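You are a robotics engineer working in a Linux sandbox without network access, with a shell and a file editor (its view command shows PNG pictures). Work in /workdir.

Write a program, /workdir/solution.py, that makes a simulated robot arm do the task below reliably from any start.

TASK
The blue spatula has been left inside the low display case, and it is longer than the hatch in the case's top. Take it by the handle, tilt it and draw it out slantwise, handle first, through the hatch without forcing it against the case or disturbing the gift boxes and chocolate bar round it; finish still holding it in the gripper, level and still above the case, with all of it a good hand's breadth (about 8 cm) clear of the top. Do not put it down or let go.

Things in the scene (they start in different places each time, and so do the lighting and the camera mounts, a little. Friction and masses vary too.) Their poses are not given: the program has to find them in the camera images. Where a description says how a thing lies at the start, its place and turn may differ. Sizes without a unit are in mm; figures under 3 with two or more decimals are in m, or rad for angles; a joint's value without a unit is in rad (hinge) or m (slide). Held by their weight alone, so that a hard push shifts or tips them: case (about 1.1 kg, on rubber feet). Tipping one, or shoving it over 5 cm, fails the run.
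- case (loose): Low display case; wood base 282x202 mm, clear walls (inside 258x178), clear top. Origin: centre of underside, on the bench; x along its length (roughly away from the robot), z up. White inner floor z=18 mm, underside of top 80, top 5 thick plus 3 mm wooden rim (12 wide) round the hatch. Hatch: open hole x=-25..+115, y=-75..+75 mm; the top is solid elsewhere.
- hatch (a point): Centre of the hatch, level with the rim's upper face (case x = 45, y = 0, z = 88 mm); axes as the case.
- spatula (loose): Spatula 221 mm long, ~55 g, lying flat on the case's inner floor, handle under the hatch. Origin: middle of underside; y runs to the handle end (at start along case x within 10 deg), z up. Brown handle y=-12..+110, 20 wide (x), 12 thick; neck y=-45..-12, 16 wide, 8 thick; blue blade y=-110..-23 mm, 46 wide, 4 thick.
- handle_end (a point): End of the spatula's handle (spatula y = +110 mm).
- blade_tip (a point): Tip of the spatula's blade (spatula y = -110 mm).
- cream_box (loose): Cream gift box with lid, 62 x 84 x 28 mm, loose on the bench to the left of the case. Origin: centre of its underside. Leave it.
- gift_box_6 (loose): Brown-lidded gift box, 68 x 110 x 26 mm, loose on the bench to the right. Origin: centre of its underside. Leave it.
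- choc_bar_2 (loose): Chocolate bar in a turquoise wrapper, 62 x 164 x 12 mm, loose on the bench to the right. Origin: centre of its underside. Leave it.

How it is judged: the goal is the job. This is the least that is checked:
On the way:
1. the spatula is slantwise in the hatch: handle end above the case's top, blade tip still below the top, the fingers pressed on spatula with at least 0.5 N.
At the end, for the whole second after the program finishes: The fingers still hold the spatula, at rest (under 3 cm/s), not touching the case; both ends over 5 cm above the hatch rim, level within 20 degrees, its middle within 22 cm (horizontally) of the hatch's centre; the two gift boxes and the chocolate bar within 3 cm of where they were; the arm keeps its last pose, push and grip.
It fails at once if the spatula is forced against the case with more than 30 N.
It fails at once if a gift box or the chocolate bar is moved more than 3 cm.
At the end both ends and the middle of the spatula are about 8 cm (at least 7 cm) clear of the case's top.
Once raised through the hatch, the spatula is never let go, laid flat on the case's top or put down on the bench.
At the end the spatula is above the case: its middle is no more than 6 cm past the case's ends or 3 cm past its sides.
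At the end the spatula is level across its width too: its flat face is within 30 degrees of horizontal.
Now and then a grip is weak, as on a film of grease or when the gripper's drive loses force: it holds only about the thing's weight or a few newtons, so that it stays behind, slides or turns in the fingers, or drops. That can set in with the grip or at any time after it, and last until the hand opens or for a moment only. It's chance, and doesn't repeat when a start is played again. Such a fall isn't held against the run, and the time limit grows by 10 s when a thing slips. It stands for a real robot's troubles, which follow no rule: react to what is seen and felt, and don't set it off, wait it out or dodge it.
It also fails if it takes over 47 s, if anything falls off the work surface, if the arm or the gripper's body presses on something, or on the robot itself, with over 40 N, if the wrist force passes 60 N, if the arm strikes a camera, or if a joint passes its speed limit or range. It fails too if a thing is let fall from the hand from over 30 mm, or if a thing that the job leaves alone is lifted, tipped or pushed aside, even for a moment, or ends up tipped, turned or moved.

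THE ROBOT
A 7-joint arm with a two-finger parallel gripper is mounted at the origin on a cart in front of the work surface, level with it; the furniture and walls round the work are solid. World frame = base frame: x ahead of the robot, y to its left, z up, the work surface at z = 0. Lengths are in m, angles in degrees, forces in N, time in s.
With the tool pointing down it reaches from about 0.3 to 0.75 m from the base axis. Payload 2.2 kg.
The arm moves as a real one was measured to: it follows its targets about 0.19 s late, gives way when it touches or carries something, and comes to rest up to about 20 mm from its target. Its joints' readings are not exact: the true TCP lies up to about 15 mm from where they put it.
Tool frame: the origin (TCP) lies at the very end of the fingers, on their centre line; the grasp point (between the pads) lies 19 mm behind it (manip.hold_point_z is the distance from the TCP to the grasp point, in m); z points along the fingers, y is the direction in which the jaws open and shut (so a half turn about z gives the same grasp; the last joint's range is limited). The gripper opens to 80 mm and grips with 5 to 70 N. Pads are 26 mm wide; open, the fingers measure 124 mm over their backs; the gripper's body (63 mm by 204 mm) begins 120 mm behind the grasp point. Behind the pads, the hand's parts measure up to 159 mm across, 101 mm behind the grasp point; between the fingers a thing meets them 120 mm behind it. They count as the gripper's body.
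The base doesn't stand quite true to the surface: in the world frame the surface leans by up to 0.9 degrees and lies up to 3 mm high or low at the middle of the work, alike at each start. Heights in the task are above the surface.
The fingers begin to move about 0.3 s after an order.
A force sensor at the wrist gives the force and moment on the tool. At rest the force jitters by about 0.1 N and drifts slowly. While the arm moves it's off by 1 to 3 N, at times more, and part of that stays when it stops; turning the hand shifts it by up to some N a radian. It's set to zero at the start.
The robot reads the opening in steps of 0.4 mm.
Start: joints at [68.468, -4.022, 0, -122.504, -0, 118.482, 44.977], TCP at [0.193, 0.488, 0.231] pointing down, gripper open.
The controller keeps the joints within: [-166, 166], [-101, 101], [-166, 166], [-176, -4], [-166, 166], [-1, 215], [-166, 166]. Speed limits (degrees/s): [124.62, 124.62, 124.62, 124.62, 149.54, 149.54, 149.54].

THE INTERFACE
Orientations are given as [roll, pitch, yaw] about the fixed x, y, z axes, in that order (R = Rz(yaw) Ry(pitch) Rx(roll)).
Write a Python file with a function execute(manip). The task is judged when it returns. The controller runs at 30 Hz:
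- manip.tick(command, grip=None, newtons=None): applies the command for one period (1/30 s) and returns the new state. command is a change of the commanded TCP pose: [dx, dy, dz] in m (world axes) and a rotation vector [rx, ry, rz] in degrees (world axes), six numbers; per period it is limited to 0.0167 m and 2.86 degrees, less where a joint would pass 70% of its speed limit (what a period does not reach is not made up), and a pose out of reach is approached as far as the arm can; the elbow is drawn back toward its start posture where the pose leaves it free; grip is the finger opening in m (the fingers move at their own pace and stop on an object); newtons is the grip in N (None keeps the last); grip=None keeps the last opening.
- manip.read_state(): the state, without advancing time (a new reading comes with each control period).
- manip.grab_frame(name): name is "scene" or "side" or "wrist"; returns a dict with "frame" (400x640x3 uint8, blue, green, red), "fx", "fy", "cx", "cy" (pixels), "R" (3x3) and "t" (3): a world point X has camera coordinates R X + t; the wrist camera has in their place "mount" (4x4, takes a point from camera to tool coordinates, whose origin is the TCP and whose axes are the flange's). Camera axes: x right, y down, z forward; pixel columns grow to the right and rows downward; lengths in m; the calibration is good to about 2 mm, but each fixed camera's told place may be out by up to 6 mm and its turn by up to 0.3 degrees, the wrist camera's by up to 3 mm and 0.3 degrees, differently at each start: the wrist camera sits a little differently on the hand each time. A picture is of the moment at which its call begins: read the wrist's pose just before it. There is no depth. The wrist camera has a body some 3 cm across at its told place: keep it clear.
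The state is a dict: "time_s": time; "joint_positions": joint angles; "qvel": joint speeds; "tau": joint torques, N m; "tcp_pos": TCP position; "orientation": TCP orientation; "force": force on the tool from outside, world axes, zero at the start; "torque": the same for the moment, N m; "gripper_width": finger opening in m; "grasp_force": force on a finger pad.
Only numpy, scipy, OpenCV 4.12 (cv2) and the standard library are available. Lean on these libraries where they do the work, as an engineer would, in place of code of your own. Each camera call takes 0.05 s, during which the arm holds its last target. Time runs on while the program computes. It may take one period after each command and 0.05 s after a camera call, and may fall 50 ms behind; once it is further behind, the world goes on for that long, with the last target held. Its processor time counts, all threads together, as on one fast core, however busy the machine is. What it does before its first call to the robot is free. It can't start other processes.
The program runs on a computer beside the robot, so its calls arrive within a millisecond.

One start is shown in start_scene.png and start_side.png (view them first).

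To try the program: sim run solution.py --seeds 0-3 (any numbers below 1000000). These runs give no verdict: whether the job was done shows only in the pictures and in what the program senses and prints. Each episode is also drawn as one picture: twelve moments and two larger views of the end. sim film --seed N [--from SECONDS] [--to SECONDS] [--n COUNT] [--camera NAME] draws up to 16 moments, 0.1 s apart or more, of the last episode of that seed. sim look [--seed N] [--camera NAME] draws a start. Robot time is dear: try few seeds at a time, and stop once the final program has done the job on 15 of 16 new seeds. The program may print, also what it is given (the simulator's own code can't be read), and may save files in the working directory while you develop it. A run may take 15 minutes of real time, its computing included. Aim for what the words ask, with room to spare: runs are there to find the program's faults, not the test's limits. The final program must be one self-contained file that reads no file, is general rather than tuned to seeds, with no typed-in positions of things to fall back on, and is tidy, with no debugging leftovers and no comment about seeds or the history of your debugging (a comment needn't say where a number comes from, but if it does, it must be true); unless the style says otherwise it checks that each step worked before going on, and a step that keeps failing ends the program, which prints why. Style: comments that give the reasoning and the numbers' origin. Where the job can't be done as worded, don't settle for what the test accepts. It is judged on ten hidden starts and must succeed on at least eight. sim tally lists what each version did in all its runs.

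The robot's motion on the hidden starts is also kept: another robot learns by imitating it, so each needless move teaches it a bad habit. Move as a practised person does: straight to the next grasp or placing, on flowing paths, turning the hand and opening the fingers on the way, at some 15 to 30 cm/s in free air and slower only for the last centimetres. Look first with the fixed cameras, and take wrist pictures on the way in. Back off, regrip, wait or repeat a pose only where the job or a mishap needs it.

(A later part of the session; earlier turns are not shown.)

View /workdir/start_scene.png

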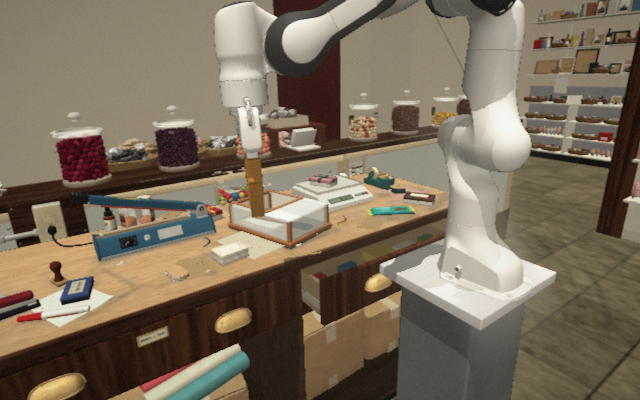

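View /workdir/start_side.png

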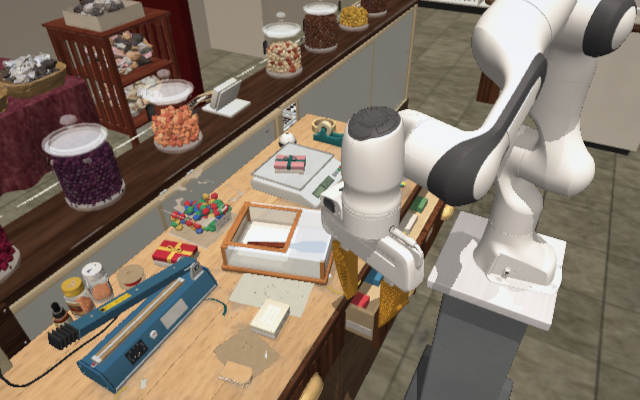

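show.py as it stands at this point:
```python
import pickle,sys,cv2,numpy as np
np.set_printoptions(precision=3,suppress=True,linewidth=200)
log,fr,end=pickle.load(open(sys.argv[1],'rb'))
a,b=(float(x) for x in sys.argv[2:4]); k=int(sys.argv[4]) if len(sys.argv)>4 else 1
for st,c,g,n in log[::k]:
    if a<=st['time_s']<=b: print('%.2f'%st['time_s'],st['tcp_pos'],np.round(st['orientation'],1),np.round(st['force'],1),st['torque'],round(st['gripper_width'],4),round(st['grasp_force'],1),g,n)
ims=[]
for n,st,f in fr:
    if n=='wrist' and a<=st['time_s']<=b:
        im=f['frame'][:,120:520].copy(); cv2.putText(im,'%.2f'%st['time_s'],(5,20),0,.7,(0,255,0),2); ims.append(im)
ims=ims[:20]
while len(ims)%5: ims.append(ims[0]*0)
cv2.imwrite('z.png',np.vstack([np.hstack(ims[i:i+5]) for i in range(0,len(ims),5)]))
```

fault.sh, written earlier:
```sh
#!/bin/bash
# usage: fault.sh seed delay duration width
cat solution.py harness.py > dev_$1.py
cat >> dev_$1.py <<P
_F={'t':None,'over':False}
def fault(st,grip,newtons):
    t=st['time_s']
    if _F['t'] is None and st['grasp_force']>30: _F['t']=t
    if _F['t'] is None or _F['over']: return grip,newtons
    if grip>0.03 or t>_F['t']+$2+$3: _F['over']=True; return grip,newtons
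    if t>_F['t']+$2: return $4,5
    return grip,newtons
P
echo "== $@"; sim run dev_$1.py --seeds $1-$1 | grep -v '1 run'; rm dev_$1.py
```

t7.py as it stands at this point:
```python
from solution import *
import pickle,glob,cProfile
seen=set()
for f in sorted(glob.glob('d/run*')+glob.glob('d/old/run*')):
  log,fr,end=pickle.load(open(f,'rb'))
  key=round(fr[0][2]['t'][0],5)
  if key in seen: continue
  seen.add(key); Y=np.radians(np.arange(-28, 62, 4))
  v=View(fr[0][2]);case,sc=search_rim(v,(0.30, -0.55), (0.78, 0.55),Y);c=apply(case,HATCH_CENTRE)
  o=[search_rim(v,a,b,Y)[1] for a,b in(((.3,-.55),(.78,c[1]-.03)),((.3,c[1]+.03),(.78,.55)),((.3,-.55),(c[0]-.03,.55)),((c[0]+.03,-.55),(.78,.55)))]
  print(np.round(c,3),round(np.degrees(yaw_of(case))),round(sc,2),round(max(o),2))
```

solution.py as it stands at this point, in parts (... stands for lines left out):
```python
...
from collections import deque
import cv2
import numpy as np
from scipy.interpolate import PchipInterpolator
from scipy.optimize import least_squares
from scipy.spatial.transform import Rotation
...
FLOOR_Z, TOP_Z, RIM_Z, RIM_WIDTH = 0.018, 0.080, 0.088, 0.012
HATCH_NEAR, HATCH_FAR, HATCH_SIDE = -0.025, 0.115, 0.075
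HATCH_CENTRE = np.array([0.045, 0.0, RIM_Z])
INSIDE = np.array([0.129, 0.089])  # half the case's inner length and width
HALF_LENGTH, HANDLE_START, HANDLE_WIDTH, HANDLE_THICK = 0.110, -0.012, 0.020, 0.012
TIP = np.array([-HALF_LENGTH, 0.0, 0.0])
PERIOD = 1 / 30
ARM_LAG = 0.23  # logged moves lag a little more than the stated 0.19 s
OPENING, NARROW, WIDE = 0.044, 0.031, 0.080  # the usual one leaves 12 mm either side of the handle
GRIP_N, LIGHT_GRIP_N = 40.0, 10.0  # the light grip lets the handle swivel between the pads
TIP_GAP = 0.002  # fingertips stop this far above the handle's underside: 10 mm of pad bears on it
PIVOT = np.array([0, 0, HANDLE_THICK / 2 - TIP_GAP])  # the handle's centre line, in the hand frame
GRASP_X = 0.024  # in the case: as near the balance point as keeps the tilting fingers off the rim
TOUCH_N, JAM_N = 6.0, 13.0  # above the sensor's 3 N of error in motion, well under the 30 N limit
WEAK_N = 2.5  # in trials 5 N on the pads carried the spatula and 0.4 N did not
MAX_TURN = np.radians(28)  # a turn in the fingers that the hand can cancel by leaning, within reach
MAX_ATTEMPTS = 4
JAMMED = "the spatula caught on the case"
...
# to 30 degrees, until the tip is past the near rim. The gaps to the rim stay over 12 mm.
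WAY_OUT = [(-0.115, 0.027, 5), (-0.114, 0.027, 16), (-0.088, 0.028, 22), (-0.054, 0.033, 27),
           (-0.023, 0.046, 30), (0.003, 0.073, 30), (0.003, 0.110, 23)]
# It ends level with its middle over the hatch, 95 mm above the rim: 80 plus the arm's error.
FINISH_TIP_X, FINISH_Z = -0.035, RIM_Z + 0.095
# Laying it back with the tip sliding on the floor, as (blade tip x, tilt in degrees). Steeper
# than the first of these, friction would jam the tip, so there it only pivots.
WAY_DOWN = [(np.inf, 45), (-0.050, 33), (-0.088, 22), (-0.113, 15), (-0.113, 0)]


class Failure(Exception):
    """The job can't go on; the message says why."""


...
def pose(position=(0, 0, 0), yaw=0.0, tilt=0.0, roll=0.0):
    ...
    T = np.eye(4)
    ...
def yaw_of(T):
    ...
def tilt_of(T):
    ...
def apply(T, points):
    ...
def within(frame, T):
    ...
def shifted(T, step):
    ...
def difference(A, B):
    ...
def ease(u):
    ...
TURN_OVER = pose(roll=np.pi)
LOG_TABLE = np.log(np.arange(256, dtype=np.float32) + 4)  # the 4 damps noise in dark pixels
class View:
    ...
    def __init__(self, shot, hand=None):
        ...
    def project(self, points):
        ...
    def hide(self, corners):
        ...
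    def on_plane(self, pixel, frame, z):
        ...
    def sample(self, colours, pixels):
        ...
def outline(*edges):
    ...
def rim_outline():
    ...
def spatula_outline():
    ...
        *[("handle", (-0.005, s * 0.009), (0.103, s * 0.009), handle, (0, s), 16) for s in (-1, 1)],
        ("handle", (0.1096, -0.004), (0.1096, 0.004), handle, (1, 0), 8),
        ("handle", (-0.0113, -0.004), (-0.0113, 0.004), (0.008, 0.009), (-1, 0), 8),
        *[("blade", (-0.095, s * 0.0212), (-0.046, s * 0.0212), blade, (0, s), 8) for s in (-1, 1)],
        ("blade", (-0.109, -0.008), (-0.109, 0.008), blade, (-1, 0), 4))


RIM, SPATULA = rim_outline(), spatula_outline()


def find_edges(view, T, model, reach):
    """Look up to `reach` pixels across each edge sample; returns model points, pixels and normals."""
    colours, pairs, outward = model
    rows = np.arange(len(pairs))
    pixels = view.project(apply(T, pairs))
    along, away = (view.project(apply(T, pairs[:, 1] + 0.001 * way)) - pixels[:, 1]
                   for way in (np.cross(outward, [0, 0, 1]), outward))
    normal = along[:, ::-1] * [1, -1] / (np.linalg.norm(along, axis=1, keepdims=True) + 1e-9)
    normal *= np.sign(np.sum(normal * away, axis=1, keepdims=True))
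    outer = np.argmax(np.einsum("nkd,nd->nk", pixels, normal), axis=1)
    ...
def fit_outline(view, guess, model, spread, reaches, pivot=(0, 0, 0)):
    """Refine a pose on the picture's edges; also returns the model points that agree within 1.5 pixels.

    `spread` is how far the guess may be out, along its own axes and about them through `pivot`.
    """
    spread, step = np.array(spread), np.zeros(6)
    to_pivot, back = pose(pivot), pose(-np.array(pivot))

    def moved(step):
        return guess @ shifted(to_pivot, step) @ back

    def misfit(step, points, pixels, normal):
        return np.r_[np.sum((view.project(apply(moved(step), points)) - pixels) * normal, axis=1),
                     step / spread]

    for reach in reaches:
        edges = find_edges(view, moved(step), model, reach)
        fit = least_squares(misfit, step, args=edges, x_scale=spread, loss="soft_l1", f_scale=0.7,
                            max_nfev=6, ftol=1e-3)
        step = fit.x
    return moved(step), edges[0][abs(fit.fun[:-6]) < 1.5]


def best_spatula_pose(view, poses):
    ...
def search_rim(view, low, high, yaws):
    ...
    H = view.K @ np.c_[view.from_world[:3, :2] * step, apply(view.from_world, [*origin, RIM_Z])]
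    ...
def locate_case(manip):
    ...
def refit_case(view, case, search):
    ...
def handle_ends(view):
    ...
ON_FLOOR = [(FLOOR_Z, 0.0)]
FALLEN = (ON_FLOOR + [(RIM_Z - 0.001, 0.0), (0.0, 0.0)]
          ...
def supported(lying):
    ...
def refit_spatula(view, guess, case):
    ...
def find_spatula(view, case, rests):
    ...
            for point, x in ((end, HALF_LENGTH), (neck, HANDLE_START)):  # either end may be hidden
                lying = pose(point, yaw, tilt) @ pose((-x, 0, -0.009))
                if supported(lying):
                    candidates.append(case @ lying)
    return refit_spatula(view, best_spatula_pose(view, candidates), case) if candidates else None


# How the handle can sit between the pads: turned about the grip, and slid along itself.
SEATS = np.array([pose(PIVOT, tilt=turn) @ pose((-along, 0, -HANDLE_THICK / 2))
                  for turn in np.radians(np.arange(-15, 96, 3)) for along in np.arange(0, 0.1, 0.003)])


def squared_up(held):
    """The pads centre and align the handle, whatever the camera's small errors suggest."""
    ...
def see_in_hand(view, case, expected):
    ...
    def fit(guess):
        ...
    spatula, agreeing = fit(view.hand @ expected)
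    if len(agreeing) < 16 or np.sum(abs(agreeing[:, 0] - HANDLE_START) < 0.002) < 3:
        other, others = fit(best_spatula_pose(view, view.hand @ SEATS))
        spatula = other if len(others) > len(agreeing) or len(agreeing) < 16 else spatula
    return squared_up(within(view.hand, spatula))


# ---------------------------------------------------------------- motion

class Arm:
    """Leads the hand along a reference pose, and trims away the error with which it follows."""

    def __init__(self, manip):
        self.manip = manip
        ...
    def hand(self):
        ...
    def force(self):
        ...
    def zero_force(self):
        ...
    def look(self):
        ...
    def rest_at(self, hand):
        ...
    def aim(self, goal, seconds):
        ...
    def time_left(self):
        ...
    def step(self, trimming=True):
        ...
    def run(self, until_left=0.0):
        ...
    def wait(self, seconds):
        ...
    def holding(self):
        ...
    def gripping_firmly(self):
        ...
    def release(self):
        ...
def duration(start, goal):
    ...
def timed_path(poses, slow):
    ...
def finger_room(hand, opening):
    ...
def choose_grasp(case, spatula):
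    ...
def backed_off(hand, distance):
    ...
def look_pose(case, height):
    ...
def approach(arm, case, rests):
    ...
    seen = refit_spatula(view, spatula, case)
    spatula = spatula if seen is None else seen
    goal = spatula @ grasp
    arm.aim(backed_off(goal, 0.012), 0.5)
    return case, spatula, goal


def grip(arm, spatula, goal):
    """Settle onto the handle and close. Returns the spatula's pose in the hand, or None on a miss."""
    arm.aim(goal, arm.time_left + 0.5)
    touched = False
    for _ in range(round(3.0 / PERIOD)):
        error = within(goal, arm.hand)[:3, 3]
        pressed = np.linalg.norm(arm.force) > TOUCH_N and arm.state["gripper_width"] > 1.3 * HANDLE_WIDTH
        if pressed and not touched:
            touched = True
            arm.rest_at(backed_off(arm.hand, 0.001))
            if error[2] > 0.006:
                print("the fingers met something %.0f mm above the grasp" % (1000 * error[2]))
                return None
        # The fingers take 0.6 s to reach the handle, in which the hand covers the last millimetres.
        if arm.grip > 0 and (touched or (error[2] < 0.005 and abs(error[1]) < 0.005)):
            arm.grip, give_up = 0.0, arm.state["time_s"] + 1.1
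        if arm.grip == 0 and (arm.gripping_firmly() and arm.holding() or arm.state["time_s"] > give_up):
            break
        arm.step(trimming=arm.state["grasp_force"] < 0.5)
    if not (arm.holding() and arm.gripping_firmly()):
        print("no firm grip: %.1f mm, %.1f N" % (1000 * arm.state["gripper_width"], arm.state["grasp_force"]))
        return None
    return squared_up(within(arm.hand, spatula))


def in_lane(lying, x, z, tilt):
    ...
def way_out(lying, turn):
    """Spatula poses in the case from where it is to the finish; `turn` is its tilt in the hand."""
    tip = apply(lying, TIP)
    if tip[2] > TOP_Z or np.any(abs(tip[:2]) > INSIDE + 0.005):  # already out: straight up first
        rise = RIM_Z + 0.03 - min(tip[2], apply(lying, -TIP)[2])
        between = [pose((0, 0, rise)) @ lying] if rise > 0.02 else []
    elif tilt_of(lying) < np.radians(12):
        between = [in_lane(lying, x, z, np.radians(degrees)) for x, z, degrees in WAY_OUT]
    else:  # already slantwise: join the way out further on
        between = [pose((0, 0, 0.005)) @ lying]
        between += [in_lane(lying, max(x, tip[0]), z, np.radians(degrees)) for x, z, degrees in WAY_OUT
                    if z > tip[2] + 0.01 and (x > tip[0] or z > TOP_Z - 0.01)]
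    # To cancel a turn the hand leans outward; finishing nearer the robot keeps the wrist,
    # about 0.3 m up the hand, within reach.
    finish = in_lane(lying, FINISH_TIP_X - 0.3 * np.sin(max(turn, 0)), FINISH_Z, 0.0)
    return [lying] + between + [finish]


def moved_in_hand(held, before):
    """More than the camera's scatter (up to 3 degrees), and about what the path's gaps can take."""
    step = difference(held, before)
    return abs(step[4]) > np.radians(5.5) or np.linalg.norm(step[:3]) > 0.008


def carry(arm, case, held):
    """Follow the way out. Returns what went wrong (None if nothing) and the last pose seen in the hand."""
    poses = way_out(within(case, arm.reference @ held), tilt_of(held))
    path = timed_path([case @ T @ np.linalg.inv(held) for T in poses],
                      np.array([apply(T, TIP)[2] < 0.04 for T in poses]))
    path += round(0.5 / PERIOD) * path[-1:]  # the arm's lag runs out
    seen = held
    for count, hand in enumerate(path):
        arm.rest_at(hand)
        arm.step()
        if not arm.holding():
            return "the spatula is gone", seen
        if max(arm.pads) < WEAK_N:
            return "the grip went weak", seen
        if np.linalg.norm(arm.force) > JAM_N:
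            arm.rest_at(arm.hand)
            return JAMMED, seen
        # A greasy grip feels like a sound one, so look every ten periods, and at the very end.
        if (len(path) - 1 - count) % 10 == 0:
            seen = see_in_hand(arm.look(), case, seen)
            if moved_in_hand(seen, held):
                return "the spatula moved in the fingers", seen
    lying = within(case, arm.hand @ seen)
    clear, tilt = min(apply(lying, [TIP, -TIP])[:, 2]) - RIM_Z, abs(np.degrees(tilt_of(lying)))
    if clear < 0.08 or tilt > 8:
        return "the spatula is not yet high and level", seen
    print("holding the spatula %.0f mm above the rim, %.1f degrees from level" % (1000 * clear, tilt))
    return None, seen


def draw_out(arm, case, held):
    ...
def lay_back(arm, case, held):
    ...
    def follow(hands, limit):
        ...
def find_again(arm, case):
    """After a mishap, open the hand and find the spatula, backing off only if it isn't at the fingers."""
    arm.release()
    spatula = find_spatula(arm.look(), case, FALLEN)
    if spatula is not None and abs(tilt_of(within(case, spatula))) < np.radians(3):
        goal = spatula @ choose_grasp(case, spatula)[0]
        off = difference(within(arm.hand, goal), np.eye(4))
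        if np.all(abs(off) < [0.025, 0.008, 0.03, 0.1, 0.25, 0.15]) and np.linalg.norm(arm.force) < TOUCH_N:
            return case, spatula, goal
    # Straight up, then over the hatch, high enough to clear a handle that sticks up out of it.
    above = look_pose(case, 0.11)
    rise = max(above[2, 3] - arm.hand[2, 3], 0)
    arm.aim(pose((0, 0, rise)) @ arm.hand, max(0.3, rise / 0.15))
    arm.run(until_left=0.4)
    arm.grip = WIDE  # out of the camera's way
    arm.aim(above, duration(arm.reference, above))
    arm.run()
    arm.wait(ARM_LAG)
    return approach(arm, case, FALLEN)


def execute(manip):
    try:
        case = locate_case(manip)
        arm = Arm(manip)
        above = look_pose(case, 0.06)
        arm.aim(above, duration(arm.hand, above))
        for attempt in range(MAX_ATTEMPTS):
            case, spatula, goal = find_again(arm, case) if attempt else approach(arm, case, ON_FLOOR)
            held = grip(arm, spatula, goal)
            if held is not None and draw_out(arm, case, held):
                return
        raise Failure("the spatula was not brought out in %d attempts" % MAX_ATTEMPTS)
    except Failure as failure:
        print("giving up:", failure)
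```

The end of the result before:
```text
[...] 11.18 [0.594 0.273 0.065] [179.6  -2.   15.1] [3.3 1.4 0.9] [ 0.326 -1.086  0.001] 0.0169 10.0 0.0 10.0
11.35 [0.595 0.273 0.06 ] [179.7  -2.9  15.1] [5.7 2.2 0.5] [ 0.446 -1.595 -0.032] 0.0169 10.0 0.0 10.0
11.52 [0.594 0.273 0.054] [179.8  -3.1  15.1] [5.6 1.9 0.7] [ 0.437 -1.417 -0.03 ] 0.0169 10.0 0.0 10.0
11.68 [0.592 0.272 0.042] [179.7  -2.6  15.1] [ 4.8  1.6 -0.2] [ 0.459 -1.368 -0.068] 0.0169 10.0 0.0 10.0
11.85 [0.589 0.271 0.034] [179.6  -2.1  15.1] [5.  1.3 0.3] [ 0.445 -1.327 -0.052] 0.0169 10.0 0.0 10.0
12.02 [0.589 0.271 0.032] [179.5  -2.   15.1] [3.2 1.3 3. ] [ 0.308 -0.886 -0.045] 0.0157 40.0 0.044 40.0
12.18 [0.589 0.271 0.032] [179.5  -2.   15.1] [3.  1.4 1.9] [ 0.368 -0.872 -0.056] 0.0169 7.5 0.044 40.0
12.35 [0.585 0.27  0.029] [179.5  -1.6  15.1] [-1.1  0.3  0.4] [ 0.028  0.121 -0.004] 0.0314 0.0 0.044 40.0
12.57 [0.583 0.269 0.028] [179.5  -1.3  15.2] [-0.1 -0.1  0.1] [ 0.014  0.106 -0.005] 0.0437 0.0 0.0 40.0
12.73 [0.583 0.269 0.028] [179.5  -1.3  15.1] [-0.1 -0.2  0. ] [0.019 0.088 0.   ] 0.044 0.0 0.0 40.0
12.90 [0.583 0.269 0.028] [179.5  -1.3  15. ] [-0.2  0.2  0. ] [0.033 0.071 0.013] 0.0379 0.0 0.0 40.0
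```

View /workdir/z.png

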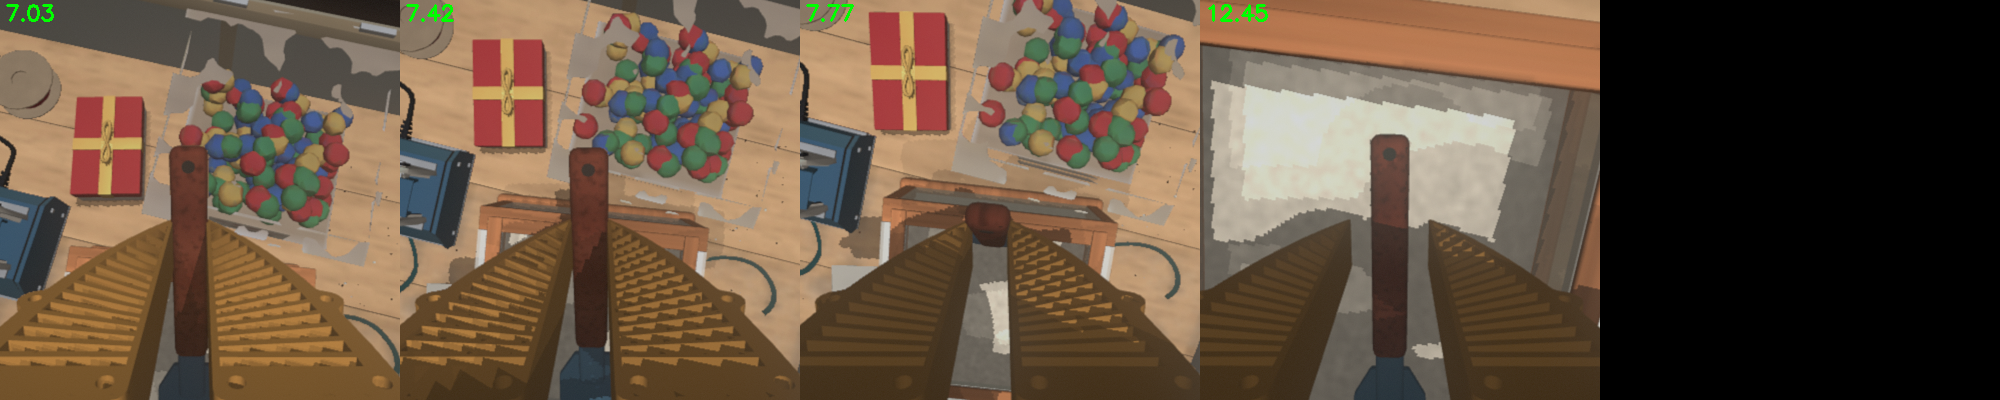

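```bash
cd /workdir; python3 show.py d/run_1799219411178.pkl 13 24 6
```

View /workdir/z.png

```text
13.13 [0.583 0.269 0.028] [179.5  -1.3  14.8] [-0.1 -0.   0.1] [0.004 0.055 0.02 ] 0.0165 40.0 0.0 40.0
13.33 [0.583 0.269 0.028] [179.5  -1.3  14.8] [ 0.  -0.1 -0.1] [-0.034  0.026  0.02 ] 0.0165 40.0 0.0 40.0
13.58 [0.586 0.271 0.04 ] [179.6  -2.   14.7] [ 0.2  0.1 -0.7] [ 0.046  0.038 -0.009] 0.0165 40.0 0.0 40.0
13.78 [0.587 0.272 0.072] [179.7  -2.   14.7] [-0.2 -0.4 -0.7] [ 0.034  0.07  -0.018] 0.0165 40.0 0.0 40.0
14.03 [0.586 0.272 0.115] [179.8  -2.2  14.6] [ 0.9  0.3 -6. ] [ 0.029 -0.501  0.007] 0.0161 40.0 0.0 40.0
14.28 [0.594 0.275 0.148] [179.8  -2.2  14.6] [ 0.1  0.2 -4.3] [ 0.052 -0.485  0.012] 0.0161 40.0 0.0 40.0
14.48 [0.605 0.279 0.171] [179.9  -2.7  14.4] [ 0.4  0.5 -1.7] [ 0.078 -0.498 -0.008] 0.0161 40.0 0.0 40.0
14.73 [0.608 0.279 0.17 ] [179.8  -2.2  14.3] [ 0.6  0.2 -1.6] [ 0.082 -0.324 -0.016] 0.0161 40.0 0.0 40.0
14.93 [0.609 0.278 0.163] [179.6  -1.6  14.3] [-0.1 -0.6  0.3] [ 0.038  0.069 -0.01 ] 0.0161 40.0 0.0 40.0
15.13 [0.611 0.277 0.147] [179.4  -0.6  14.2] [-1.   0.  -0.6] [ 0.055  0.042 -0.003] 0.0161 40.0 0.0 40.0
15.33 [0.614 0.277 0.137] [179.3  -0.1  14.1] [-0.3  0.2 -1. ] [ 0.043 -0.009  0.001] 0.0161 40.0 0.0 40.0
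15.53 [0.617 0.278 0.138] [179.3  -0.3  14. ] [-0.5 -0.5 -0.2] [ 0.047  0.028 -0.018] 0.0169 10.0 0.0 10.0
15.73 [0.622 0.28  0.137] [179.4  -0.6  14. ] [-0.6  0.   0. ] [ 0.033  0.081 -0.005] 0.0169 10.0 0.0 10.0
15.93 [0.63  0.281 0.124] [179.4  -0.9  13.8] [ 1.2 -0.3 -0.2] [ 0.021 -0.014 -0.005] 0.0169 10.0 0.0 10.0
16.13 [0.632 0.282 0.105] [179.4  -1.1  13.8] [1.7 0.5 0.5] [ 0.058  0.01  -0.013] 0.0169 10.0 0.0 10.0
16.33 [0.624 0.28  0.086] [179.5  -1.2  14. ] [-2.3 -1.4 11.6] [-0.169  0.685 -0.018] 0.0172 10.0 0.0 10.0
16.53 [0.616 0.279 0.082] [179.7  -1.9  14.1] [-1.1 -0.2 12.1] [-0.027  0.366 -0.005] 0.0172 10.0 0.0 10.0
16.73 [0.615 0.279 0.082] [179.9  -2.6  14.2] [-1.9 -0.4  7.4] [-0.055  0.705  0.035] 0.0165 40.0 0.044 40.0
16.93 [0.615 0.279 0.082] [179.9  -2.6  14.2] [-2.6 -0.7  7.2] [-0.162  0.818  0.006] 0.0176 6.0 0.044 40.0
17.13 [0.614 0.279 0.081] [179.9  -2.5  14.2] [-0.5  0.5 -0.1] [ 0.026  0.117 -0.021] 0.0352 0.0 0.044 40.0
17.38 [0.614 0.279 0.079] [179.9  -2.4  14.2] [-0.5  0.1  0.3] [ 0.004  0.131 -0.013] 0.044 0.0 0.044 40.0
17.58 [0.617 0.28  0.084] [179.9  -2.7  14.2] [-0.4  0.  -1.2] [ 0.005  0.13  -0.015] 0.044 0.0 0.044 40.0
17.78 [0.62  0.282 0.113] [179.9  -2.6  14.2] [ 0.5  1.1 -0.6] [ 0.01   0.1   -0.018] 0.044 0.0 0.08 40.0
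17.98 [0.619 0.282 0.163] [180.   -2.7  14.1] [-0.7 -0.7  1. ] [0.01  0.064 0.001] 0.044 0.0 0.08 40.0
18.18 [0.608 0.28  0.201] [-179.9   -2.6   12.8] [ 0.8 -1.6  1.2] [-0.035  0.063 -0.003] 0.0563 0.0 0.08 40.0
18.38 [0.593 0.283 0.209] [-179.9   -2.2   10.7] [0.4 0.2 1.6] [ 0.032  0.151 -0.008] 0.0762 0.0 0.08 40.0
18.63 [0.581 0.282 0.203] [179.9  -1.2   9.5] [0.4 0.1 0.6] [-0.011  0.06   0.002] 0.08 0.0 0.044 40.0
18.83 [0.578 0.28  0.203] [179.7  -1.3   9.3] [-0.5 -0.1 -0. ] [ 0.007  0.151 -0.02 ] 0.08 0.0 0.044 40.0
19.03 [0.59  0.279 0.2  ] [179.4  -9.   10.5] [ 0.9  0.5 -0.7] [ 0.034  0.25  -0.022] 0.0709 0.0 0.044 40.0
19.23 [0.593 0.276 0.184] [178.5 -19.4  12.9] [-0.  -1.   0.4] [-0.03   0.653  0.02 ] 0.0509 0.0 0.044 40.0
19.48 [0.582 0.268 0.151] [178.2 -23.1  14.3] [-1.2 -0.1 -0.7] [-0.141  0.949 -0.024] 0.044 0.0 0.044 40.0
19.68 [0.586 0.268 0.134] [178.4 -23.6  14.4] [-0.5 -0.1  0.6] [-0.105  0.783  0.017] 0.044 0.0 0.044 40.0
19.88 [0.591 0.27  0.109] [178.7 -23.5  14.4] [-0.7 -0.6  0.1] [-0.136  0.857 -0.016] 0.044 0.0 0.044 40.0
20.08 [0.599 0.275 0.095] [178.7 -23.6  14.5] [-0.4  0.1 -0.7] [-0.137  0.858 -0.007] 0.044 0.0 0.044 40.0
20.28 [0.608 0.279 0.093] [178.7 -24.   14.5] [-0.1  0.1  0.1] [-0.126  0.834 -0.002] 0.044 0.0 0.044 40.0
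20.48 [0.614 0.281 0.093] [178.7 -24.5  14.6] [ 0.1 -0.  -0.2] [-0.135  0.855 -0.014] 0.044 0.0 0.0 40.0
20.68 [0.617 0.282 0.092] [178.7 -24.7  14.6] [-0.1 -0.5  0.1] [-0.136  0.856  0.007] 0.0429 0.0 0.0 40.0
20.88 [0.618 0.282 0.091] [178.7 -24.8  14.6] [-0.3 -0.2 -0.1] [-0.127  0.874 -0.025] 0.0249 0.0 0.0 40.0
21.08 [0.618 0.282 0.091] [178.8 -24.8  14.5] [-0.7 -0.1  0.2] [-0.168  0.938 -0.015] 0.0149 40.0 0.0 40.0
21.33 [0.618 0.283 0.092] [179.2 -24.8  13.9] [-0.4 -0.5 -0.6] [-0.16   0.935 -0.022] 0.0149 40.0 0.0 40.0
21.53 [0.622 0.285 0.096] [179.3 -25.4  13.9] [-1.3 -0.7 -1.2] [-0.166  0.985 -0.001] 0.0149 40.0 0.0 40.0
21.78 [0.636 0.29  0.112] [179.2 -28.2  14.4] [ 0.5 -0.3 -0.4] [-0.184  1.089 -0.007] 0.0149 40.0 0.0 40.0
21.98 [0.653 0.294 0.13 ] [179.1 -31.   14.6] [-2.  -1.1 -2.3] [-0.279  1.216 -0.028] 0.0149 40.0 0.0 40.0
22.23 [0.68  0.302 0.165] [179.6 -33.6  13.7] [ 0.5  0.3 -0.3] [-0.202  1.141 -0.003] 0.0149 40.0 0.0 40.0
22.48 [0.688 0.3   0.191] [178.7 -25.4  13.4] [-1.2 -0.9  0.6] [-0.168  1.005 -0.04 ] 0.0149 40.0 0.0 40.0
22.68 [0.696 0.303 0.205] [178.9 -23.3  13.6] [-0.2 -0.1  0.6] [-0.106  0.726 -0.02 ] 0.0149 40.0 0.0 40.0
22.93 [0.698 0.306 0.193] [178.9 -22.1  14. ] [ 0.6 -0.2 -0.5] [-0.116  0.795 -0.019] 0.0149 40.0 0.0 40.0
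23.18 [0.686 0.302 0.189] [178.7 -18.1  14.1] [-0.2 -0.6 -0.8] [-0.114  0.751 -0.013] 0.0149 40.0 0.0 40.0
23.38 [0.677 0.301 0.193] [178.7 -15.5  14.1] [ 0.7 -0.7 -0.4] [-0.054  0.547  0.003] 0.0149 40.0 0.0 40.0
23.63 [0.674 0.3   0.195] [178.8 -14.7  14.2] [ 0.2 -0.3 -0.7] [-0.068  0.532  0.004] 0.0149 40.0 0.0 40.0
23.83 [0.673 0.3   0.197] [178.9 -14.5  14.2] [ 0.2  0.2 -0.6] [-0.073  0.519 -0.004] 0.0149 40.0 0.0 40.0
```

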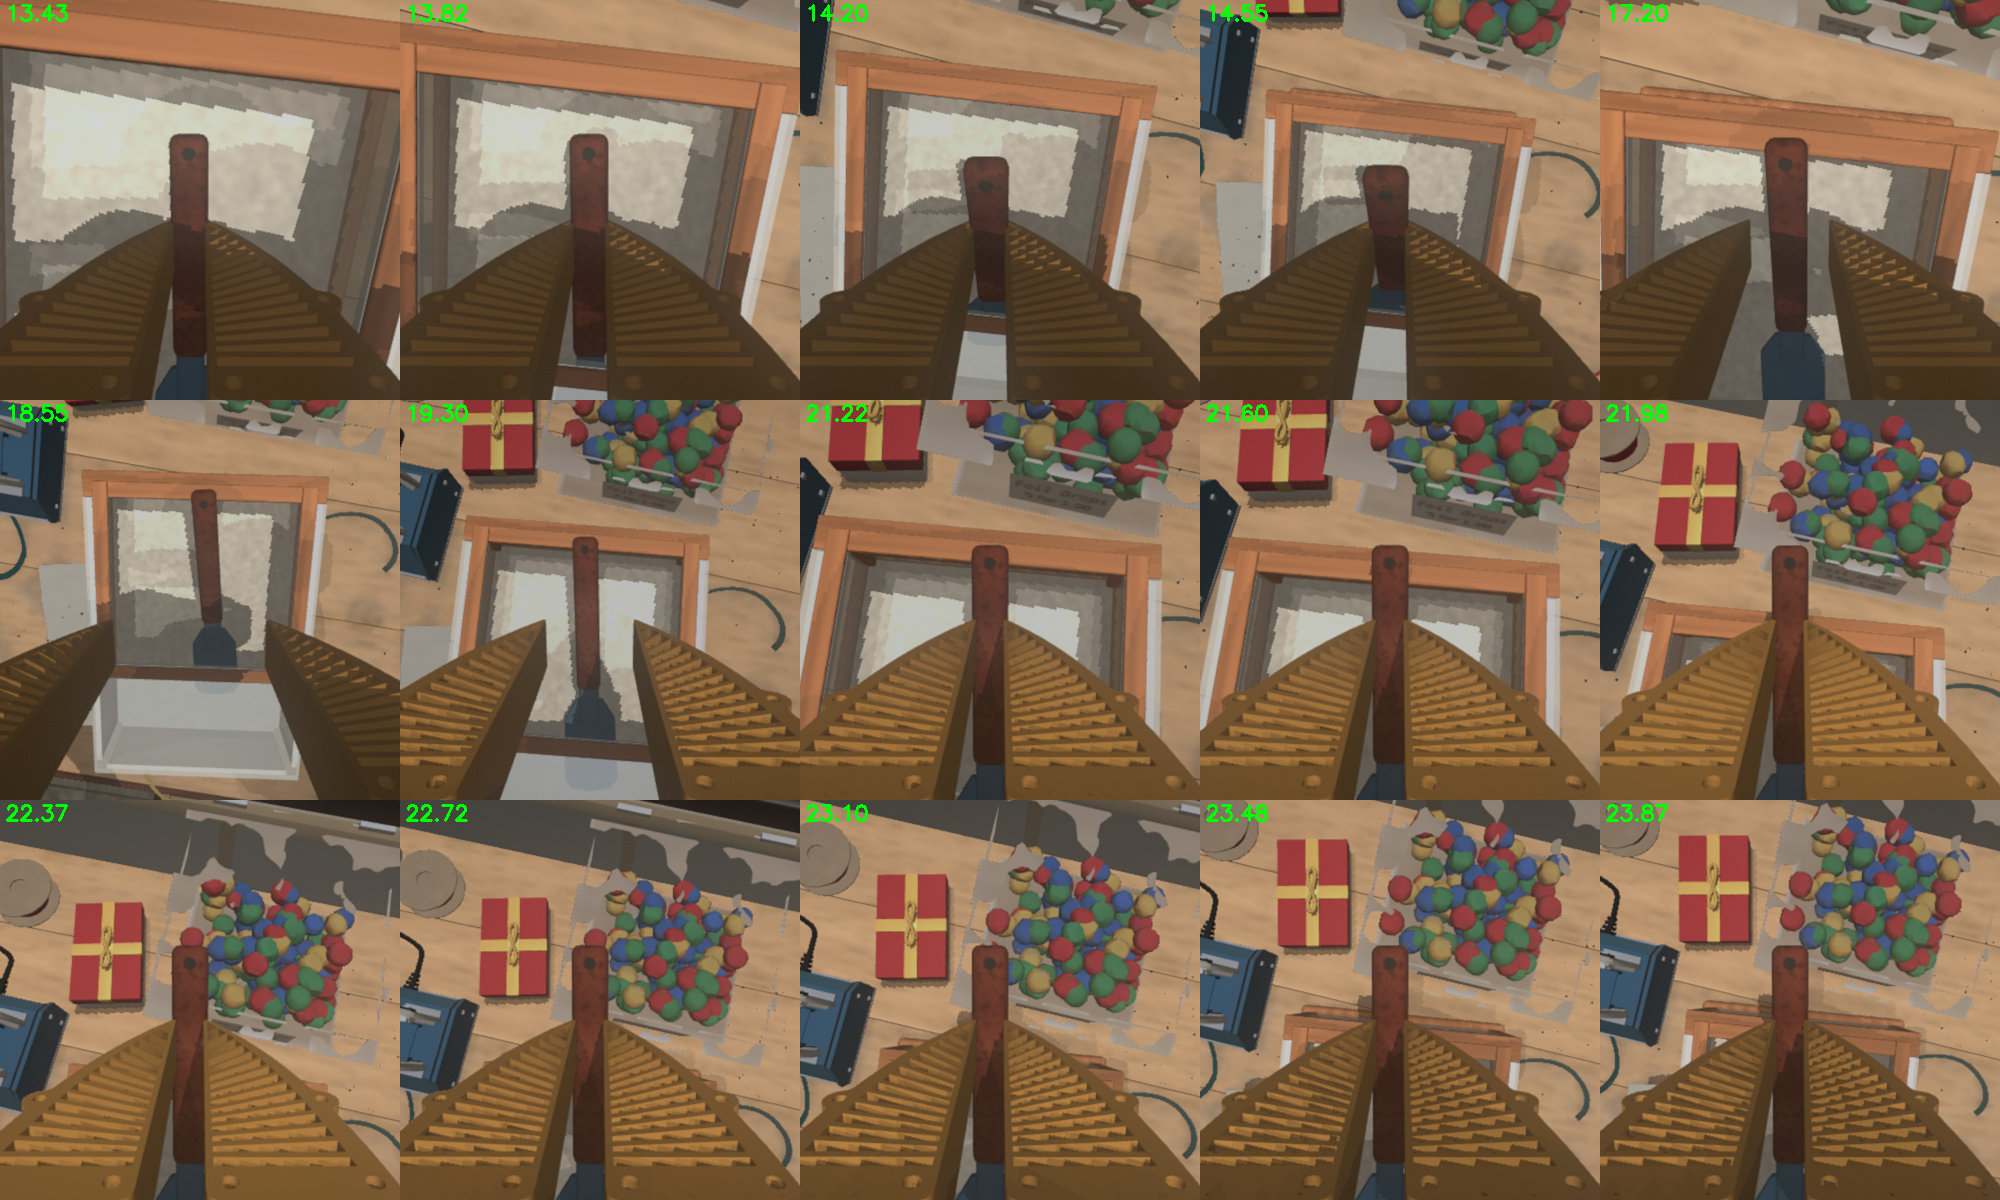

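```bash
cd /workdir; python3 - <<'E'
s=open('solution.py').read()
def rep(a,b,n=1):
    global s
    assert s.count(a)==n,a
    s=s.replace(a,b)
def between(a,b,new):
    global s
    i=s.index(a); j=s.index(b,i) if b else len(s)
    s=s[:i]+new+s[j:]
rep("(-0.050, 33), (-0.088, 22), (-0.113, 15), (-0.113, 0)]","(-0.072, 33), (-0.108, 23), (-0.111, 14), (-0.111, 0)]")
rep('''RIM, SPATULA = rim_outline(), spatula_outline()
''','''RIM, SPATULA = rim_outline(), spatula_outline()
# Marks on the spatula itself, which no background can shift: the line where the brown handle
# meets the blue neck, and the two sides of the dark hanging hole (placed from the wrist pictures).
MARKS = outline(("handle", (-0.0113, -0.004), (-0.0113, 0.004), (0.008, 0.009), (-1, 0), 8),
                *[("handle", (0.1004 - s * 0.0032, -0.0008), (0.1004 - s * 0.0032, 0.0008),
                   (HANDLE_THICK, HANDLE_THICK), (s, 0), 4) for s in (-1, 1)])
''')
rep('''    spread, step = np.array(spread), np.zeros(6)''','''    spread, step = np.maximum(spread, 1e-6), np.zeros(6)''')
between('# How the handle can sit','# ---------------------------------------------------------------- motion','''def hide_far_rim(view, case, spatula):
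    """Seen from low in the hatch, the far rim may cut off the handle's end. Says whether it might."""
    below = apply(within(case, spatula), -TIP)[2] < TOP_Z
    if below:
        view.hide(apply(case, [(x, y, z) for x in (HATCH_FAR - 0.002, INSIDE[0] + RIM_WIDTH)
                               for y in (-HATCH_SIDE, HATCH_SIDE) for z in (TOP_Z, RIM_Z)]))
    return below


def see_gripped(view, case, spatula):
    """The pose in the hand of a spatula just gripped. Not yet lifted, it keeps its known tilt."""
    held = within(view.hand, spatula)
    spatula = view.hand @ pose((held[0, 3], 0, held[2, 3]), tilt=tilt_of(held))  # the pads centre it
    hide_far_rim(view, case, spatula)
    spatula, _ = fit_outline(view, spatula, SPATULA, [0.005, 0.003, 0, 0, 0, 0.02], (8,))
    spatula, _ = fit_outline(view, spatula, MARKS, [0.002, 0, 0.002, 0, 0, 0], (6,))
    return within(view.hand, spatula)


def see_in_hand(view, case, before):
    """The spatula's pose in the hand, given that it can only turn about the grip and slide lengthwise."""
    def fit(guess):
        pivot = apply(within(guess, view.hand), PIVOT)
        return fit_outline(view, guess, MARKS, [0.002, 0, 0, 0, 0.1, 0], (7, 3), pivot)

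    hole_may_be_hidden = hide_far_rim(view, case, view.hand @ before)
    spatula, marks = fit(view.hand @ before)
    if np.sum(marks[:, 0] < 0) < 4 or (np.sum(marks[:, 0] > 0) < 3 and not hole_may_be_hidden):
        # It has moved far: try every turn. Past 50 degrees it is seen end on, and a slide doesn't show.
        start = view.hand @ pose(PIVOT)
        seat = pose(tilt=-tilt_of(before)) @ pose(-PIVOT) @ before
        spatula = best_spatula_pose(view, [
            start @ turned @ slid @ seat for degrees in range(-15, 96, 3)
            for turned in [pose(tilt=np.radians(degrees))] for slid in (SLIDES if degrees < 50 else SLIDES[:1])])
        if tilt_of(within(view.hand, spatula)) < np.radians(50):
            spatula, _ = fit(spatula)
    return within(view.hand, spatula)


''')
rep('''def hide_far_rim''','''SLIDES = [pose((x / 1000, 0, 0)) for x in (0, 3, 6, *range(-3, -40, -3))]  # its weight pulls it blade first


def hide_far_rim''')
rep("def grip(arm, spatula, goal):","def grip(arm, case, spatula, goal):")
rep("grip(arm, spatula, goal)\n","grip(arm, case, spatula, goal)\n")
rep("    return squared_up(within(arm.hand, spatula))\n","    return see_gripped(arm.look(), case, spatula)\n")
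rep("np.any(abs(tip[:2]) > INSIDE + 0.005):  # already","np.any(abs(lying[:2, 3]) > INSIDE):  # already")
rep('''    if spatula is not None and abs(tilt_of(within(case, spatula))) < np.radians(3):
''','''    # If it seems to reach through a wall, the case has moved and needs a fresh look too.
    if spatula is not None and abs(within(case, spatula)[0, 3]) < INSIDE[0] - HALF_LENGTH:
''')
rep("spatula = find_spatula(arm.look(), case, FALLEN)\n","spatula = find_spatula(arm.look(), case, FALLEN)\n")
rep("[0.025, 0.008, 0.03, 0.1, 0.25, 0.15]","[0.025, 0.008, 0.02, 0.1, 0.15, 0.15]")
rep('''        if (len(path) - 1 - count) % 10 == 0:''','''        if count > 4 and (len(path) - 1 - count) % 10 == 0:''')
rep("(up to 3 degrees)","(about 2 degrees)")
open('solution.py','w').write(s)
E
cat > t8.py <<'E'
from solution import *
import pickle,sys,time,glob
H=lambda s:pose(s['tcp_pos'],np.radians(s['orientation'][2]),-np.radians(s['orientation'][1]),np.radians(s['orientation'][0]))@TURN_OVER
np.set_printoptions(precision=1,suppress=True,linewidth=200)
def run(f,t0=0,t1=99,x=None,tilt=0):
    log,fr,end=pickle.load(open(f,'rb'))
    sv=View(fr[0][2]);case,_=search_rim(sv,(0.30, -0.55), (0.78, 0.55),np.radians(np.arange(-28, 62, 4)))
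    n,st,sh=fr[2]; v=View(sh,H(st)); case=refit_case(v,case,True); S=find_spatula(v,case,ON_FLOOR)
    F=[(st,sh) for n,st,sh in fr[3:] if t0<st['time_s']<t1 and st['grasp_force']>.1]
    v=View(F[0][1],H(F[0][0]))
    if x is not None: S=v.hand@pose((x,0,-.002))
    h0=h=see_gripped(v,case,S); out=[];xs=[];tm=0
    for st,sh in F[1:]:
        t=time.time();h=see_in_hand(View(sh,H(st)),case,h);tm=max(tm,time.time()-t);out.append(np.degrees(tilt_of(h)-tilt_of(h0)));xs.append(1e3*(apply(np.linalg.inv(h),PIVOT)-apply(np.linalg.inv(h0),PIVOT))[0])
    # independent check: tilt at the end in the side camera
    sp=H(end['s'])@h; sv=View(end['side'])
    c=[pose((dx,dy,dz))@sp@pose(tilt=np.radians(a)) for dx in np.arange(-.021,.022,.003) for dy in np.arange(-.021,.022,.003) for dz in (0,) for a in range(-12,13,2)]
    b,ag=fit_outline(sv,best_spatula_pose(sv,c),SPATULA,[.005,.005,.005,0,.1,0],(2,2))
    print(f[-10:],h0[:3,3]*1e3,np.array(out),'slide %.1f'%max(np.abs(xs)),'t %.0f'%(tm*1e3),'| end tilt wrist %.1f side %.1f'%(np.degrees(tilt_of(sp)),np.degrees(tilt_of(b))),len(ag))
if __name__=='__main__':
  for f in sorted(glob.glob('d/old/run*'))+sorted(glob.glob('d/run*'))[:10]: run(f)
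  run('d/run_1799219411178.pkl',0,8);run('d/run_1799219411178.pkl',13,15,-.052);run('d/run_1799219411178.pkl',21,25,-.057)
E
python3 t8.py
```

```text
851616.pkl [-38.9   1.6   2. ] [-1.1 -0.9 -0.8 -0.7 -0.8 -0.8 -0.8 -0.8 -0.6 -0.6 -0.6 -0.5] slide 0.1 t 21 | end tilt wrist 0.6 side -0.3 60
856686.pkl [-33.2  -0.7   2.3] [-1.6 -1.1 -1.  -1.1  5.9  8.9  8.8  9.   9.   9.1  9.1  9.1] slide 0.2 t 22 | end tilt wrist 11.0 side 8.0 59
858671.pkl [-36.   -0.5   0.8] [-1.5 -1.6 -1.5 -1.5 -1.5 -1.5 -1.4 -1.5 -1.3 -1.4 -1.4 -1.4] slide 0.1 t 29 | end tilt wrist 0.5 side -1.2 54
221274.pkl [-29.2  -1.2  -0.8] [-1.1 -0.2 -0.3 -0.2 -0.3 -0.1 -0.3 -0.4 -0.2 -0.1] slide 0.1 t 20 | end tilt wrist 1.8 side 0.8 57
223351.pkl [-37.5  -0.6  -0.4] [-0.9 -0.  -0.  -0.1 -0.1 -0.   0.   0.1 -0.1 -0.2] slide 0.2 t 32 | end tilt wrist 1.6 side 1.1 59
226640.pkl [-36.8   0.3   0.2] [-0.7 -0.4 -0.3 -0.3 -0.3 -0.2 -0.3 -0.2 -0.   0. ] slide 0.1 t 34 | end tilt wrist 2.1 side -0.4 57
229240.pkl [-33.8  -0.4  -1.3] [-1.2 -0.3 -0.3 -0.3 -0.4 -0.4 -0.2 -0.4  0.1 -0.1] slide 0.1 t 36 | end tilt wrist 1.8 side 0.3 58
279536.pkl [-31.1   0.8   0.2] [-1.4 -0.3 -0.3 -0.4 -0.6 -0.5 -0.5 -0.5 -0.8 -0.5] slide 0.1 t 31 | end tilt wrist 1.0 side 1.9 54
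283933.pkl [-32.9  -1.3   0.3] [-1.2 -0.3 -0.4 -0.4 -0.3 -0.4 -0.4 -0.3 -0.3 -0.2] slide 0.1 t 38 | end tilt wrist 1.6 side 10.4 27
397248.pkl [-36.7   1.6  -0.7] [-0.9  0.4  0.4  0.5  0.4  0.4  0.4  0.6  0.4  0.5] slide 0.2 t 23 | end tilt wrist 2.4 side 0.6 59
450457.pkl [-39.3  -1.4   0.2] [-0.5 -0.3 -0.3  0.6  0.8  0.7  0.8  0.8  0.8  0.8] slide 0.1 t 20 | end tilt wrist 3.1 side 0.9 53
489722.pkl [-36.   -0.1  -0.1] [-0.9 -0.3 -0.3 -0.3 -0.3 -0.2 -0.3  1.1  1.1  1.1] slide 0.2 t 31 | end tilt wrist 3.2 side 1.2 57
548769.pkl [-39.6  -1.7   0.8] [-0.2 -0.1 -0.  -0.1 -0.2 -0.2 -0.2  4.9  8.1  7.7  7.7  7.8  7.9] slide 0.6 t 34 | end tilt wrist 1.6 side -2.9 55
411178.pkl [-60.   -0.5  -2.8] [-0.9  0.4  0.2  0.1 -0.   0.1  4.7 10.7 70. ] slide 0.1 t 40 | end tilt wrist 83.3 side 78.2 27
411178.pkl [-54.1   0.1  -0.4] [-0.  35.7 42.5] slide 6.1 t 97 | end tilt wrist 57.0 side 51.5 22
411178.pkl [-58.5  -2.3   0.6] [0.3 0.2 0.3 0.4 0.5 0.5 0.6] slide 0.3 t 35 | end tilt wrist 15.0 side 10.8 62
```

```bash
cd /workdir; sed -i 's/np.radians(5.5) or/np.radians(5) or/; s/(about 2 degrees)/(up to 1.6 degrees in trials)/' solution.py; ./fault2.sh 16 2.8 0.7 0.0186; ./fault.sh 17 2.5 0.6 0.0189; ./fault.sh 18 2.0 0.5 0.022; ./fault.sh 19 0.0 99 0.0192
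```

```text
== 16 2.8 0.7 0.0186
seed 16: ran (17.47 s)
  peaks (forces smoothed over 0.04 s; joint_speed as a share of its limit): {'wrist_N': 2.09, 'joint_speed': 0.59}
  printed:
       spatula at [ -6.3 -11.7  18. ] yaw 6.6 tilt -0.0 along 0.057 roll 0.00 open 0.044 room 0.022
       in hand [-59.3   0.   -3.5] 1.3
       in hand [-57.1   0.  -12.8] 10.5
    6.7 s: the spatula moved in the fingers
    7.5 s: the grip went weak
       in hand [-46.    0.  -32.2] 32.0
       lay back 7.8
       laid 8.0 False [164.   7. 160.] [ 0.5 -0.9 -0.4]
       spatula at [-11.5   2.7  18. ] yaw 4.1 tilt -0.0 along 0.057 roll -0.00 open 0.044 room 0.021
    holding the spatula 85 mm above the rim, 2.0 degrees from level
    end 16.02 d/run_1799219618839.pkl
seed 16 drawn, picture: /workdir/pics/film_37_16.png
== 17 2.5 0.6 0.0189
seed 17: ran (21.15 s)
  peaks (forces smoothed over 0.04 s; joint_speed as a share of its limit): {'wrist_N': 7.4, 'joint_speed': 0.58}
  printed:
       spatula at [-10.6  -3.   18. ] yaw 2.1 tilt -0.0 along 0.035 roll 0.00 open 0.044 room 0.026
    7.2 s: the grip went weak
       in hand [-29.2   0.1 -39.4] 51.3
       lay back 7.5
       laid 11.2 True [50. -2. 23.] [-0.8  0.   1.9]
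       spatula at [-8.6 -2.7 18. ] yaw 1.2 tilt 0.0 along 0.033 roll 0.00 open 0.044 room 0.026
       spatula at [-7.5 -4.  18. ] yaw 1.1 tilt -0.0 along 0.031 roll -0.00 open 0.044 room 0.025
    holding the spatula 91 mm above the rim, 0.3 degrees from level
    end 19.7 d/run_1799219716361.pkl
seed 17 drawn, picture: /workdir/pics/film_38_17.png
== 18 2.0 0.5 0.022
seed 18: ran (22.17 s, 0.06 s of it while the program computed)
  peaks (forces smoothed over 0.04 s; joint_speed as a share of its limit): {'wrist_N': 2.76, 'joint_speed': 0.54}
  printed:
       spatula at [-3.5  1.4 18. ] yaw 1.5 tilt -0.0 along 0.027 roll 0.00 open 0.044 room 0.026
    6.5 s: the spatula is gone
       spatula at [ 2.4 -1.2 18. ] yaw -2.0 tilt -0.0 along 0.025 roll 0.00 open 0.044 room 0.026
       spatula at [ 5.9 -3.6 18. ] yaw -2.1 tilt -0.0 along 0.025 roll 0.00 open 0.044 room 0.023
       in hand [-28.3  -0.5   2.2] -2.9
    11.5 s: the spatula is gone
       spatula at [-0.9  8.5 18. ] yaw 1.0 tilt 0.0 along 0.025 roll -0.00 open 0.044 room 0.019
       spatula at [ 2.9  4.1 18. ] yaw 0.8 tilt -0.0 along 0.025 roll -0.00 open 0.044 room 0.024
       in hand [-28.6  -0.5   1.4] 0.8
    18.2 s: the spatula moved in the fingers
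    holding the spatula 91 mm above the rim, 0.9 degrees from level
    end 20.67 d/run_1799219849299.pkl
seed 18 drawn, picture: /workdir/pics/film_39_18.png
== 19 0.0 99 0.0192
seed 19: ran (12.15 s)
  peaks (forces smoothed over 0.04 s; joint_speed as a share of its limit): {'wrist_N': 2.51, 'joint_speed': 0.58}
  printed:
       spatula at [-7.8 10.5 18. ] yaw 2.9 tilt -0.0 along 0.032 roll 0.00 open 0.044 room 0.016
    4.6 s: the grip went weak
       spatula at [-4.5 14.8 18. ] yaw 2.1 tilt 0.0 along 0.028 roll 0.00 open 0.044 room 0.012
    holding the spatula 90 mm above the rim, 0.4 degrees from level
    end 10.7 d/run_1799219926496.pkl
seed 19 drawn, picture: /workdir/pics/film_40_19.png
```

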